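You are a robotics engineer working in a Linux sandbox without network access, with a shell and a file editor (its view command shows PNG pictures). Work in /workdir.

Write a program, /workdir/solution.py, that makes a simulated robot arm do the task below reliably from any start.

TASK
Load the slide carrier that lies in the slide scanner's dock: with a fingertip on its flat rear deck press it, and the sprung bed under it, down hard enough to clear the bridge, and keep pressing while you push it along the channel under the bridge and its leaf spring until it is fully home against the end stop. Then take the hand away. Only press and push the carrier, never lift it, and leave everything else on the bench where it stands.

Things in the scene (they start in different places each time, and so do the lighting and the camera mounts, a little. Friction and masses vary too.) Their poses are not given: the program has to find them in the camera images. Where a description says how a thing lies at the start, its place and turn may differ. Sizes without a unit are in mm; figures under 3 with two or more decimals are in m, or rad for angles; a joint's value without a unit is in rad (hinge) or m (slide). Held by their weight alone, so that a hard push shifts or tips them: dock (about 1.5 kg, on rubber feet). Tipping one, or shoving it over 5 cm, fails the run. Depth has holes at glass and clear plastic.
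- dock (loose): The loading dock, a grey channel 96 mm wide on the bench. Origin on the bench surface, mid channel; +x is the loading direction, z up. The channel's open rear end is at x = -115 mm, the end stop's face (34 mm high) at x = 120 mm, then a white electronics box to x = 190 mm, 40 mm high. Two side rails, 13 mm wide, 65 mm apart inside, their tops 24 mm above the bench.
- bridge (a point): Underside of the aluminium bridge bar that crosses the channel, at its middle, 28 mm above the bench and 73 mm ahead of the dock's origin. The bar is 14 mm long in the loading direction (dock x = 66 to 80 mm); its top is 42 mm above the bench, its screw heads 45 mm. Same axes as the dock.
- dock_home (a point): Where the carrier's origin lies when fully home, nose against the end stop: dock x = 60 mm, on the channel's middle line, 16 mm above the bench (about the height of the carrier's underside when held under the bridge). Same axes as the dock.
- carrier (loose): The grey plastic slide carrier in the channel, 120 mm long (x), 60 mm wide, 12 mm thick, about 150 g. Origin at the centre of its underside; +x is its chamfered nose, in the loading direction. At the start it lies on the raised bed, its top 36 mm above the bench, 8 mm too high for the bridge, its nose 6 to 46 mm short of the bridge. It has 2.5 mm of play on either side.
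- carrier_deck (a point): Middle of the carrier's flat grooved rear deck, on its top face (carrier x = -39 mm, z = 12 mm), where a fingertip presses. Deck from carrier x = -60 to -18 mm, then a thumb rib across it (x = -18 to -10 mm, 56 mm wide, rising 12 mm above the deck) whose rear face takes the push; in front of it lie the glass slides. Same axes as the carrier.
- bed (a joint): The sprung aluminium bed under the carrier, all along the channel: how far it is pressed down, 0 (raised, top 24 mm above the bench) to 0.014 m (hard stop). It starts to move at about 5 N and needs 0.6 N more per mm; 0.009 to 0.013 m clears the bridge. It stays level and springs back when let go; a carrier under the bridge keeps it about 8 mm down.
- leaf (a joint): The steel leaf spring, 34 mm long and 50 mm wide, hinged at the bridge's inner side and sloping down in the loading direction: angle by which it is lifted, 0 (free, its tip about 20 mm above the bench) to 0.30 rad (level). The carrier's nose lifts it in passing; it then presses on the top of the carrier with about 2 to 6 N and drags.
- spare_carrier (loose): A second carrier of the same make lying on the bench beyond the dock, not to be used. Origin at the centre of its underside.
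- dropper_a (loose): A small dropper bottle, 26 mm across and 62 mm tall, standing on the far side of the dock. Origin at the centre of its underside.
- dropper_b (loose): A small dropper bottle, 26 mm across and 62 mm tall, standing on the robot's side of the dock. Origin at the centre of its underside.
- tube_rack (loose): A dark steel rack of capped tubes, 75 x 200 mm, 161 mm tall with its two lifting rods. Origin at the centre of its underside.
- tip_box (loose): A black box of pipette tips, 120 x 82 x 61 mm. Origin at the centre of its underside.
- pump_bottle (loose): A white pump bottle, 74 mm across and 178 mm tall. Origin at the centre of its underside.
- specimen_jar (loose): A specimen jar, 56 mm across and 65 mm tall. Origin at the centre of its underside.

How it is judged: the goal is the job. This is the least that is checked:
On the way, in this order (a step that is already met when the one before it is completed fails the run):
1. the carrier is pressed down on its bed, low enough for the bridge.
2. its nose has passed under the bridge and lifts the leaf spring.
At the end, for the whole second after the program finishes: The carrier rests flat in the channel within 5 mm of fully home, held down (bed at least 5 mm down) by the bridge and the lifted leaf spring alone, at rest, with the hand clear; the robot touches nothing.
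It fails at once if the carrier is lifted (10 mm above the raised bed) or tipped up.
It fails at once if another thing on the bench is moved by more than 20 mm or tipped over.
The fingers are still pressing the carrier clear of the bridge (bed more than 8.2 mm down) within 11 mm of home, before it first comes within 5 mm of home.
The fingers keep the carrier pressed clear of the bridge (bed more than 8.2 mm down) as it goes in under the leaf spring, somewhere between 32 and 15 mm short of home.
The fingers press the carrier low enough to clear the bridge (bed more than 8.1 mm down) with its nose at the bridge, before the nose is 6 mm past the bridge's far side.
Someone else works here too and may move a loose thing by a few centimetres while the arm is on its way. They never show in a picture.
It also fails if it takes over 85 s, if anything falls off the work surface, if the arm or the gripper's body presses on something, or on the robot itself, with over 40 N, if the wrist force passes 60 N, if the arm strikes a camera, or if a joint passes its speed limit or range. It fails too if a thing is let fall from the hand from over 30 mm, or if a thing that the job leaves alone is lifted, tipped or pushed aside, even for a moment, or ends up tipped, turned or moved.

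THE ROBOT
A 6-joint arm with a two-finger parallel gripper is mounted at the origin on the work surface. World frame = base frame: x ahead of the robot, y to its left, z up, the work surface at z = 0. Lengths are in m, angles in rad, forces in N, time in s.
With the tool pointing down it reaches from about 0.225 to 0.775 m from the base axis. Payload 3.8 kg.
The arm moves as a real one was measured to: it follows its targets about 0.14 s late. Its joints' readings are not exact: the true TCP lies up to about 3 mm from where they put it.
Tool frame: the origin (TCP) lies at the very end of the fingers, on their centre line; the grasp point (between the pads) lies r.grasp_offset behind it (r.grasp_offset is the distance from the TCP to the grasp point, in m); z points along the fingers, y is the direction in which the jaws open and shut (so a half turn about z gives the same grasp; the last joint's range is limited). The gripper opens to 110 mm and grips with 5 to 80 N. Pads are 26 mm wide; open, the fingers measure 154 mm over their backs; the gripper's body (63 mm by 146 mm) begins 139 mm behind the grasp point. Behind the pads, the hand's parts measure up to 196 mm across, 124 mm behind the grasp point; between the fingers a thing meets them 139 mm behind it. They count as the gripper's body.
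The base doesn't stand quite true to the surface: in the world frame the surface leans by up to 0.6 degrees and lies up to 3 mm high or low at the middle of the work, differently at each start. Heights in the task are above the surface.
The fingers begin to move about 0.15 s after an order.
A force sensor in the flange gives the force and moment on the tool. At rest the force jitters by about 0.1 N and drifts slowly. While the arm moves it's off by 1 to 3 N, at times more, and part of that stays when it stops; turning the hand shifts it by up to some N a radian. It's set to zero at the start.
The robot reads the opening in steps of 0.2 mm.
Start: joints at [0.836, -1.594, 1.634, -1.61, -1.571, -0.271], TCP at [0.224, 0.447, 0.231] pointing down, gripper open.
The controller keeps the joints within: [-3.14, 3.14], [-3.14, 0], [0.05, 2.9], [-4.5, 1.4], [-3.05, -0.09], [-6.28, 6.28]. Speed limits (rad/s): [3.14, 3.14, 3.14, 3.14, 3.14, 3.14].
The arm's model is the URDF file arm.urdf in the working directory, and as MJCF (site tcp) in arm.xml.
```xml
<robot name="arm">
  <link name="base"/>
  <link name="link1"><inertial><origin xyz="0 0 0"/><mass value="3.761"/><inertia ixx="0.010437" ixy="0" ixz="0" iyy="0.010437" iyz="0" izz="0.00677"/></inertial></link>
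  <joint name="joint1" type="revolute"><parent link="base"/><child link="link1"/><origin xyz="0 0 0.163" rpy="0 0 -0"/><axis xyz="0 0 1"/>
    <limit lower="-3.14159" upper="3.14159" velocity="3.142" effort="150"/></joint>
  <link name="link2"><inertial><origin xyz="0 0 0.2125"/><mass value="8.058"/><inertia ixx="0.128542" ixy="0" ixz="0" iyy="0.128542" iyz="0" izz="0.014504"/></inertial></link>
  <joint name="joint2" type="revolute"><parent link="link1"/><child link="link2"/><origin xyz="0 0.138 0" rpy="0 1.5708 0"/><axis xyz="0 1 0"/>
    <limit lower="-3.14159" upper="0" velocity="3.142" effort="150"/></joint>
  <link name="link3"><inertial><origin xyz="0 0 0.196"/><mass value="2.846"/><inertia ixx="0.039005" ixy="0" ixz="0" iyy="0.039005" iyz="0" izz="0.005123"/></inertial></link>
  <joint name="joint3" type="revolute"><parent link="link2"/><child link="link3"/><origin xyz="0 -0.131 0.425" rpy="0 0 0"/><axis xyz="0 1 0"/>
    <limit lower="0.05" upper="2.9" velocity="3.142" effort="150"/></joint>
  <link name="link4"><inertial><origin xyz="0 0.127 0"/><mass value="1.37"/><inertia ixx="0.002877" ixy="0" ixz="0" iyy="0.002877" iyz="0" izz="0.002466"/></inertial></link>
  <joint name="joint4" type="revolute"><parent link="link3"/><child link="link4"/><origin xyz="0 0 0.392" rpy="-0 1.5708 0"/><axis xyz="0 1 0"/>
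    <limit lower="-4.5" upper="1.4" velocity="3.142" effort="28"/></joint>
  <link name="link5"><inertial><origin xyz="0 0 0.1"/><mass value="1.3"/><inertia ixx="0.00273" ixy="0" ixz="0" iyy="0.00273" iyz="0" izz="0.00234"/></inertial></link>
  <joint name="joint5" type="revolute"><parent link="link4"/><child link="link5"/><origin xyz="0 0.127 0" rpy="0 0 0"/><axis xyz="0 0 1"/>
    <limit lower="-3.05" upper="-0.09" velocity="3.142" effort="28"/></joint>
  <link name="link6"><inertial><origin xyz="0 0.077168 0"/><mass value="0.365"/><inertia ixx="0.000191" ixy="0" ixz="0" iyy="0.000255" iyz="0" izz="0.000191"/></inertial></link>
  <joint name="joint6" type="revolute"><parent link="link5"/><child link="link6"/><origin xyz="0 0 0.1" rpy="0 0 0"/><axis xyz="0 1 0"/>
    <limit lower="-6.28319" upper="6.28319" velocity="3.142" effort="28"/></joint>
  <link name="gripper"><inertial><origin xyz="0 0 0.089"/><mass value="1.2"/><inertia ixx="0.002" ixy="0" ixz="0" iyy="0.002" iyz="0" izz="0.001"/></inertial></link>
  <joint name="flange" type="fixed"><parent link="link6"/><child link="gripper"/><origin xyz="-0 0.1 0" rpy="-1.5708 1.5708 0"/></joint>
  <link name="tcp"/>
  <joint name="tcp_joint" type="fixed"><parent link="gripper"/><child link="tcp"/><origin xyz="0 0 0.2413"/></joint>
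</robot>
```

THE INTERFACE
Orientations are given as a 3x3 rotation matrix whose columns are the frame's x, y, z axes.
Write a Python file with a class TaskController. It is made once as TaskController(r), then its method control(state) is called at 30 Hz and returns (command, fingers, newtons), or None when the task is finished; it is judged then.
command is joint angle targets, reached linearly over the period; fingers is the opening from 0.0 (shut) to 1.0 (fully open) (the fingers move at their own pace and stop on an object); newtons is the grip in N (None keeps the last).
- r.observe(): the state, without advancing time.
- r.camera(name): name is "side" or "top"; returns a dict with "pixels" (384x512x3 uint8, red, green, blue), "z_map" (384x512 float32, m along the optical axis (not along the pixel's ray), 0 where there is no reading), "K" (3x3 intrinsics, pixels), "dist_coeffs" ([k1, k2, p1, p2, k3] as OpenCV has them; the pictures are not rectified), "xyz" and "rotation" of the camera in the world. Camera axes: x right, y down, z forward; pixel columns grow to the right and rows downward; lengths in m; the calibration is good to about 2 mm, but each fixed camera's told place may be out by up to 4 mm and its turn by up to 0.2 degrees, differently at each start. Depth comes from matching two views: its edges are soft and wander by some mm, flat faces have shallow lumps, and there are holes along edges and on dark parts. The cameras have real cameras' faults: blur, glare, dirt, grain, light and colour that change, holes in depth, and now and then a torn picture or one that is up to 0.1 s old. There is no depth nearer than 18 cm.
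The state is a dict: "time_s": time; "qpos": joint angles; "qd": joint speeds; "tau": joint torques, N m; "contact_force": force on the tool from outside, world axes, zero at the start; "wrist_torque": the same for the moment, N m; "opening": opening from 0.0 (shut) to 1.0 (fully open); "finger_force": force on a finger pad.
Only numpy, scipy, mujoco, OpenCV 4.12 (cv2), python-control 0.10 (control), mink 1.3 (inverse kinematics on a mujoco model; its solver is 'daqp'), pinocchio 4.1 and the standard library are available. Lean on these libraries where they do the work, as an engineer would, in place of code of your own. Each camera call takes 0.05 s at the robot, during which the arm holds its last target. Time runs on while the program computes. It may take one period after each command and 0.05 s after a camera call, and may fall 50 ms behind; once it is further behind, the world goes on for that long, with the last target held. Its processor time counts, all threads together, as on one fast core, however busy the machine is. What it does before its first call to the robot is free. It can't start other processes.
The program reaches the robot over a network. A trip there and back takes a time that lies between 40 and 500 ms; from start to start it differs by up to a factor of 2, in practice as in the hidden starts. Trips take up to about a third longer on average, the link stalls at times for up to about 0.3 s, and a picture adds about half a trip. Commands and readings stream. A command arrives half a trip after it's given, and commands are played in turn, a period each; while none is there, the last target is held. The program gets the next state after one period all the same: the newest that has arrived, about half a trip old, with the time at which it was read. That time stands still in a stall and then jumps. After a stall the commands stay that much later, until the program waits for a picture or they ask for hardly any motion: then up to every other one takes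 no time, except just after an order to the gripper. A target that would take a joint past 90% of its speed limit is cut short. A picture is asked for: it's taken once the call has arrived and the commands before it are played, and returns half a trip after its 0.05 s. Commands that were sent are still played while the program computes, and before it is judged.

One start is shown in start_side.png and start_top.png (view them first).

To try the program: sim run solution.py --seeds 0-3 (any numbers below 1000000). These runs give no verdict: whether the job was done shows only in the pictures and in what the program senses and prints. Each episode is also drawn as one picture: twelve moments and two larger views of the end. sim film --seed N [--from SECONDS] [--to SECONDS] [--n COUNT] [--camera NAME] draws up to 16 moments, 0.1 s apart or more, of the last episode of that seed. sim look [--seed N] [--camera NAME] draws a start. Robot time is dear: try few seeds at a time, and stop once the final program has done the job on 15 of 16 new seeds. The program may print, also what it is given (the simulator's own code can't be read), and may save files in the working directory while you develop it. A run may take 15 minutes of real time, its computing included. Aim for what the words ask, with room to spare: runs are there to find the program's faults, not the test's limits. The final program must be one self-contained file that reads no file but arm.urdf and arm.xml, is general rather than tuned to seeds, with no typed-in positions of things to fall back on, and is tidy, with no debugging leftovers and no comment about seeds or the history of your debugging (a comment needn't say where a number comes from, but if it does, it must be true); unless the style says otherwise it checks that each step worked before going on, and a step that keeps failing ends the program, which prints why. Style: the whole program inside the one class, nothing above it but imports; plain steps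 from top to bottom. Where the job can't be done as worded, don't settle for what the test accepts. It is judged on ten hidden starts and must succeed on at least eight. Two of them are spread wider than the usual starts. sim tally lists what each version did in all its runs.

View /workdir/start_side.png

View /workdir/start_top.png

```bash
cd /workdir; ls -la; cat arm.xml; sim --help; sim run --help; nproc
```

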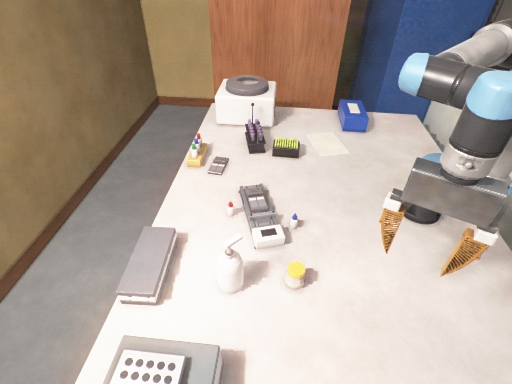

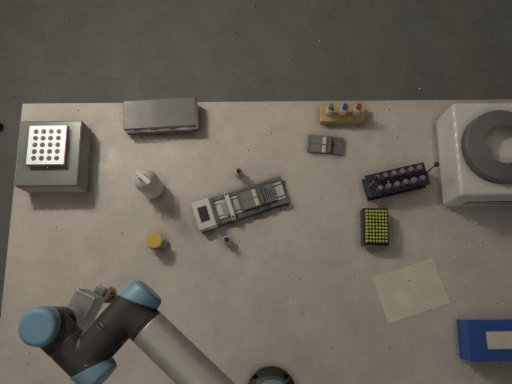

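```text
total 488
drwxr-xr-x  3 agent agent   4096 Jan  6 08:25 .
drwxr-xr-x 23 root  root    4096 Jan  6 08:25 ..
-rw-r--r--  1 agent agent   2853 Jan  1  1970 arm.urdf
-rw-r--r--  1 agent agent   1907 Jan  1  1970 arm.xml
drwxr-xr-x  2 agent agent   4096 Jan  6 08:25 pics
-rw-r--r--  1 agent agent 241833 Jan  1  1970 start_side.png
-rw-r--r--  1 agent agent 233338 Jan  1  1970 start_top.png
<mujoco model="arm">
  <compiler angle="radian" eulerseq="XYZ"/>
  <worldbody>
    <body name="link1" pos="0 0 0.163" euler="0 0 -0">
      <joint name="joint1" axis="0 0 1" range="-3.14159 3.14159" armature="2.93"/>
      <inertial pos="0 0 0" mass="3.761" fullinertia="0.010437 0.010437 0.00677 0 0 0"/>
      <body name="link2" pos="0 0.138 0" euler="0 1.5708 0">
        <joint name="joint2" axis="0 1 0" range="-3.14159 0" armature="2.94"/>
        <inertial pos="0 0 0.2125" mass="8.058" fullinertia="0.128542 0.128542 0.014504 0 0 0"/>
        <body name="link3" pos="0 -0.131 0.425" euler="0 0 0">
          <joint name="joint3" axis="0 1 0" range="0.05 2.9" armature="2.6"/>
          <inertial pos="0 0 0.196" mass="2.846" fullinertia="0.039005 0.039005 0.005123 0 0 0"/>
          <body name="link4" pos="0 0 0.392" euler="-0 1.5708 0">
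            <joint name="joint4" axis="0 1 0" range="-4.5 1.4" armature="0.307"/>
            <inertial pos="0 0.127 0" mass="1.37" fullinertia="0.002877 0.002877 0.002466 0 0 0"/>
            <body name="link5" pos="0 0.127 0" euler="0 0 0">
              <joint name="joint5" axis="0 0 1" range="-3.05 -0.09" armature="0.302"/>
              <inertial pos="0 0 0.1" mass="1.3" fullinertia="0.00273 0.00273 0.00234 0 0 0"/>
              <body name="link6" pos="0 0 0.1" euler="0 0 0">
                <joint name="joint6" axis="0 1 0" range="-6.28319 6.28319" armature="0.292"/>
                <inertial pos="0 0.077168 0" mass="0.365" fullinertia="0.000191 0.000255 0.000191 0 0 0"/>
                <body name="gripper" pos="-0 0.1 0" euler="-1.5708 1.5708 0">
                  <inertial pos="0 0 0.089" mass="1.2" diaginertia="0.002 0.002 0.001"/>
                  <site name="tcp" pos="0 0 0.2413"/>
                </body>
              </body>
            </body>
          </body>
        </body>
      </body>
    </body>
  </worldbody>
</mujoco>usage: sim [-h] {run,look,film,tally} ...

positional arguments:
  {run,look,film,tally}

options:
  -h, --help            show this help message and exit
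usage: sim run [-h] [--seeds SEEDS] [--film] program

positional arguments:
  program

options:
  -h, --help     show this help message and exit
  --seeds SEEDS
  --film
4
```

```bash
cd /workdir; sim look --help; sim film --help; ls pics; python3 -c "
import cv2
a=cv2.imread('start_top.png');b=cv2.imread('start_side.png');print(a.shape)
A=cv2.resize(a[155:265,180:300],None,fx=7,fy=7,interpolation=cv2.INTER_CUBIC)
B=cv2.resize(b[160:270,205:325],None,fx=7,fy=7,interpolation=cv2.INTER_CUBIC)
cv2.imwrite('/tmp/z.png',cv2.hconcat([A,B]))
cv2.imwrite('/tmp/g.png',cv2.resize(b[140:300,360:512],None,fx=6,fy=6,interpolation=cv2.INTER_CUBIC))
"; python3 -c "import matplotlib; print(1)"
```

View /tmp/z.png

View /tmp/g.png

```text
usage: sim look [-h] [--seed SEED] [--camera CAMERA]

options:
  -h, --help       show this help message and exit
  --seed SEED
  --camera CAMERA
usage: sim film [-h] [--seed SEED] [--from START] [--to STOP] [--n N]
                [--camera CAMERA]

options:
  -h, --help       show this help message and exit
  --seed SEED
  --from START
  --to STOP
  --n N
  --camera CAMERA
(384, 512, 3)
1
```

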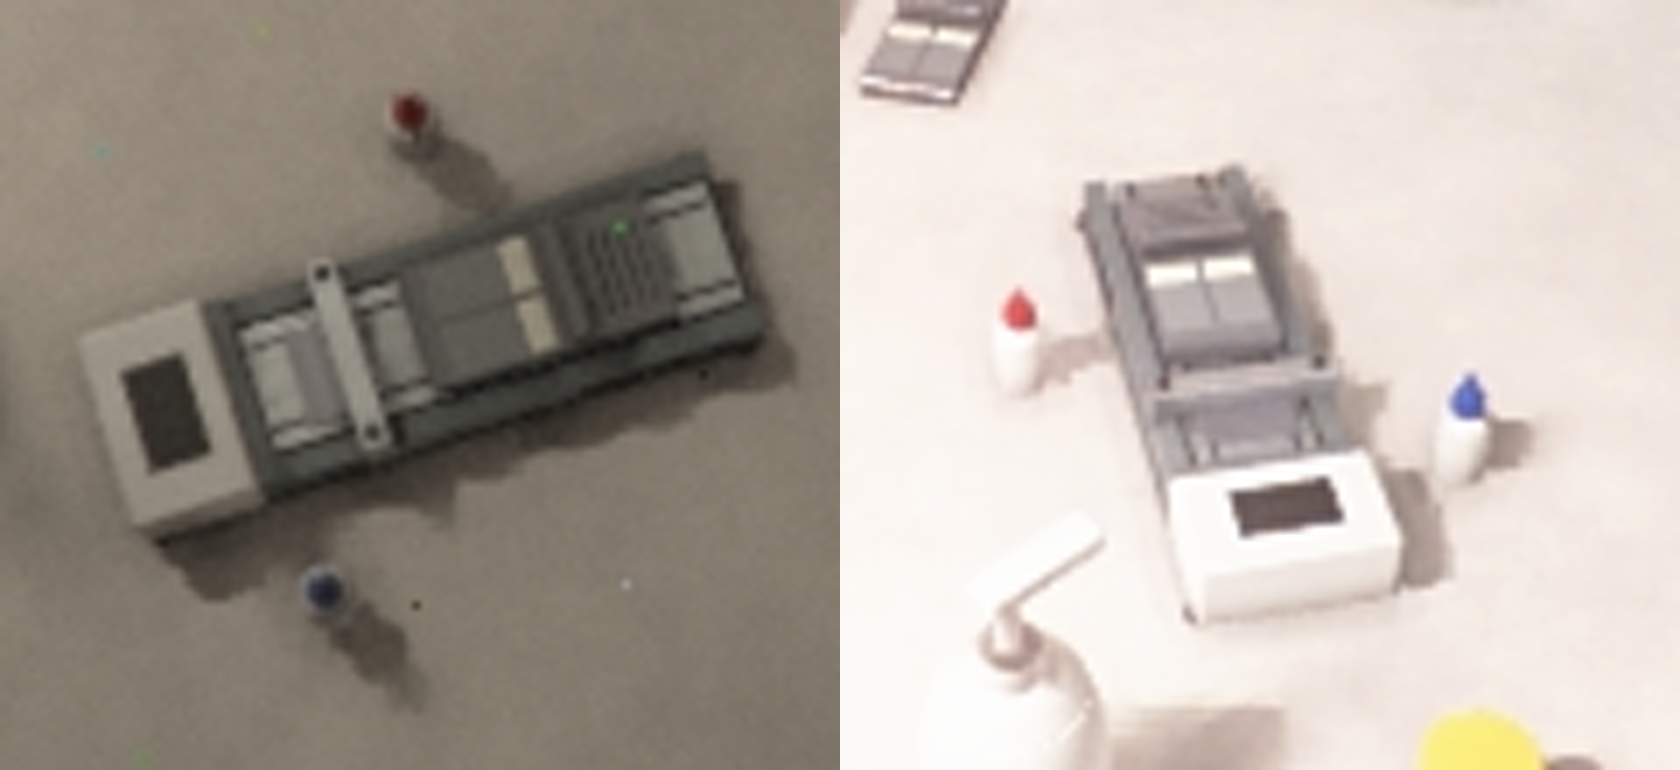

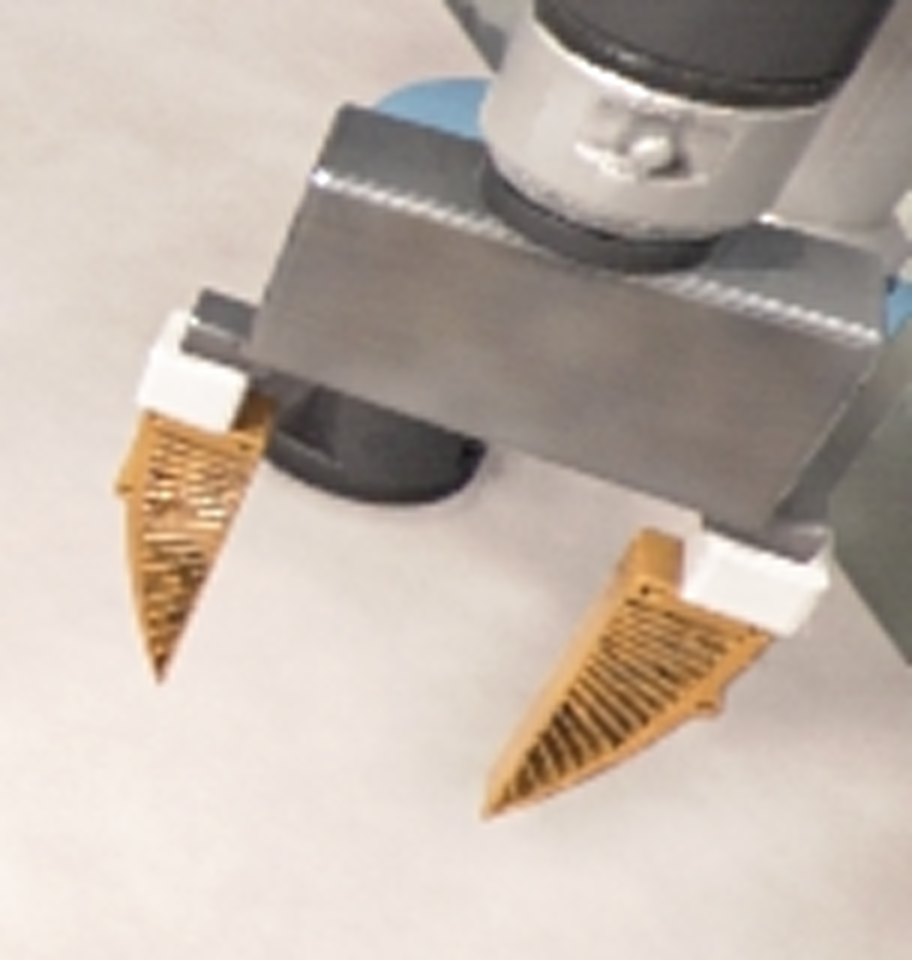

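```bash
cd /workdir; mkdir -p data; cat > cap.py <<'E'
import numpy as np, pickle, time, os
class TaskController:
    def __init__(s,r):
        s.r=r
    def control(s,st):
        out=[]
        for i in range(3):
            for c in('top','side'):
                d=dict(s.r.camera(c)); d['name']=c; out.append(d)
        print('t',s.r.observe()['time_s'],s.r.grasp_offset,[a for a in dir(s.r) if a[0]!='_'])
        for d in out[:2]: print(d['xyz'],np.round(d['rotation'],3).tolist(),np.round(d['K'],1).tolist(),d['dist_coeffs'])
        n='data/c%d.pkl'%(time.time()*1000); pickle.dump(out,open(n,'wb')); print(n)
        return None
E
sim run cap.py --seeds 0-7; ls data pics
```

```text
seed 0: ran (6.65 s)
  peaks (forces smoothed over 0.04 s; joint_speed as a share of its limit): {'wrist_N': 0.03, 'joint_speed': 0.0}
  printed:
    t 5.0917 0.0189 ['IKError', 'camera', 'grasp_offset', 'observe']
    [ 2.61744977e-01 -8.94875422e-04  1.53411000e+00] [[-0.019, -0.976, 0.218], [-1.0, 0.02, 0.003], [-0.008, -0.218, -0.976]] [[484.1, 0.0, 268.9], [0.0, 484.1, 202.9], [0.0, 0.0, 1.0]] [-0.0024  0.      0.      0.      0.    ]
    [0.5194266  0.90719255 0.75589872] [[-0.995, -0.07, 0.066], [-0.095, 0.608, -0.788], [0.015, -0.791, -0.612]] [[313.3, 0.0, 255.8], [0.0, 312.9, 190.7], [0.0, 0.0, 1.0]] [-0.05389  0.05909 -0.00084  0.00067 -0.01916]
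    data/c1799223997939.pkl
seed 1: ran (5.69 s)
  peaks (forces smoothed over 0.04 s; joint_speed as a share of its limit): {'wrist_N': 0.02, 'joint_speed': 0.0}
  printed:
    t 4.15 0.0189 ['IKError', 'camera', 'grasp_offset', 'observe']
    [0.25933168 0.01831418 1.55672103] [[-0.035, -0.976, 0.216], [-0.999, 0.036, -0.0], [-0.008, -0.215, -0.976]] [[484.1, 0.0, 268.9], [0.0, 484.1, 202.9], [0.0, 0.0, 1.0]] [-0.0024  0.      0.      0.      0.    ]
    [0.52512199 0.92634078 0.76231355] [[-0.998, -0.032, 0.057], [-0.065, 0.614, -0.787], [-0.01, -0.789, -0.615]] [[313.3, 0.0, 255.8], [0.0, 312.9, 190.7], [0.0, 0.0, 1.0]] [-0.05389  0.05909 -0.00084  0.00067 -0.01916]
    data/c1799223997749.pkl
seed 2: ran (5.47 s)
  peaks (forces smoothed over 0.04 s; joint_speed as a share of its limit): {'wrist_N': 0.03, 'joint_speed': 0.0}
  printed:
    t 3.9417 0.0189 ['IKError', 'camera', 'grasp_offset', 'observe']
    [0.25338386 0.02457285 1.55608763] [[-0.072, -0.972, 0.222], [-0.997, 0.071, -0.012], [-0.004, -0.223, -0.975]] [[484.1, 0.0, 268.9], [0.0, 484.1, 202.9], [0.0, 0.0, 1.0]] [-0.0024  0.      0.      0.      0.    ]
    [0.51314772 0.92316577 0.78941212] [[-0.995, -0.065, 0.079], [-0.102, 0.619, -0.778], [0.001, -0.782, -0.623]] [[313.3, 0.0, 255.8], [0.0, 312.9, 190.7], [0.0, 0.0, 1.0]] [-0.05389  0.05909 -0.00084  0.00067 -0.01916]
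    data/c1799223996821.pkl
seed 3: ran (5.05 s)
  peaks (forces smoothed over 0.04 s; joint_speed as a share of its limit): {'wrist_N': 0.03, 'joint_speed': 0.0}
  printed:
    t 3.5583 0.0189 ['IKError', 'camera', 'grasp_offset', 'observe']
    [0.25394159 0.01397137 1.55292794] [[0.023, -0.978, 0.208], [-1.0, -0.021, 0.011], [-0.006, -0.208, -0.978]] [[484.1, 0.0, 268.9], [0.0, 484.1, 202.9], [0.0, 0.0, 1.0]] [-0.0024  0.      0.      0.      0.    ]
    [0.49146723 0.93117167 0.74738243] [[-0.996, -0.052, 0.075], [-0.091, 0.586, -0.805], [-0.002, -0.809, -0.588]] [[313.3, 0.0, 255.8], [0.0, 312.9, 190.7], [0.0, 0.0, 1.0]] [-0.05389  0.05909 -0.00084  0.00067 -0.01916]
    data/c1799223996365.pkl
seed 4: ran (6.28 s)
  peaks (forces smoothed over 0.04 s; joint_speed as a share of its limit): {'wrist_N': 0.03, 'joint_speed': 0.0}
  printed:
    t 4.7583 0.0189 ['IKError', 'camera', 'grasp_offset', 'observe']
    [0.25626532 0.00740271 1.5633251 ] [[0.069, -0.973, 0.218], [-0.998, -0.068, 0.01], [0.006, -0.219, -0.976]] [[484.1, 0.0, 268.9], [0.0, 484.1, 202.9], [0.0, 0.0, 1.0]] [-0.0024  0.      0.      0.      0.    ]
    [0.53911026 0.90084228 0.77861627] [[-0.999, -0.036, 0.028], [-0.044, 0.619, -0.784], [0.011, -0.784, -0.62]] [[313.3, 0.0, 255.8], [0.0, 312.9, 190.7], [0.0, 0.0, 1.0]] [-0.05389  0.05909 -0.00084  0.00067 -0.01916]
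    data/c1799224003005.pkl
seed 5: ran (6.17 s)
  peaks (forces smoothed over 0.04 s; joint_speed as a share of its limit): {'wrist_N': 0.03, 'joint_speed': 0.0}
  printed:
    t 4.5917 0.0189 ['IKError', 'camera', 'grasp_offset', 'observe']
    [0.25564802 0.01668022 1.5446973 ] [[-0.08, -0.973, 0.215], [-0.997, 0.081, -0.006], [-0.012, -0.215, -0.977]] [[484.1, 0.0, 268.9], [0.0, 484.1, 202.9], [0.0, 0.0, 1.0]] [-0.0024  0.      0.      0.      0.    ]
    [0.50307749 0.91619141 0.77366651] [[-0.997, -0.028, 0.072], [-0.074, 0.608, -0.79], [-0.022, -0.793, -0.609]] [[313.3, 0.0, 255.8], [0.0, 312.9, 190.7], [0.0, 0.0, 1.0]] [-0.05389  0.05909 -0.00084  0.00067 -0.01916]
    data/c1799224002953.pkl
seed 6: ran (5.92 s)
  peaks (forces smoothed over 0.04 s; joint_speed as a share of its limit): {'wrist_N': 0.03, 'joint_speed': 0.0}
  printed:
    t 4.3167 0.0189 ['IKError', 'camera', 'grasp_offset', 'observe']
    [2.94449479e-01 7.66594172e-04 1.55091328e+00] [[0.021, -0.98, 0.199], [-1.0, -0.021, 0.001], [0.003, -0.199, -0.98]] [[484.1, 0.0, 268.9], [0.0, 484.1, 202.9], [0.0, 0.0, 1.0]] [-0.0024  0.      0.      0.      0.    ]
    [0.52570524 0.90874462 0.76433187] [[-0.997, -0.068, 0.046], [-0.077, 0.597, -0.798], [0.027, -0.799, -0.6]] [[313.3, 0.0, 255.8], [0.0, 312.9, 190.7], [0.0, 0.0, 1.0]] [-0.05389  0.05909 -0.00084  0.00067 -0.01916]
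    data/c1799224004207.pkl
seed 7: ran (5.85 s)
  peaks (forces smoothed over 0.04 s; joint_speed as a share of its limit): {'wrist_N': 0.03, 'joint_speed': 0.0}
  printed:
    t 4.3417 0.0189 ['IKError', 'camera', 'grasp_offset', 'observe']
    [ 0.23654471 -0.00339246  1.53727801] [[0.086, -0.969, 0.231], [-0.996, -0.083, 0.021], [-0.001, -0.232, -0.973]] [[484.1, 0.0, 268.9], [0.0, 484.1, 202.9], [0.0, 0.0, 1.0]] [-0.0024  0.      0.      0.      0.    ]
    [0.49773265 0.89974512 0.77565854] [[-0.997, -0.022, 0.069], [-0.067, 0.638, -0.767], [-0.028, -0.77, -0.638]] [[313.3, 0.0, 255.8], [0.0, 312.9, 190.7], [0.0, 0.0, 1.0]] [-0.05389  0.05909 -0.00084  0.00067 -0.01916]
    data/c1799224003958.pkl
8 run
data:
c1799223996365.pkl
c1799223996821.pkl
c1799223997749.pkl
c1799223997939.pkl
c1799224002953.pkl
c1799224003005.pkl
c1799224003958.pkl
c1799224004207.pkl

pics:
```

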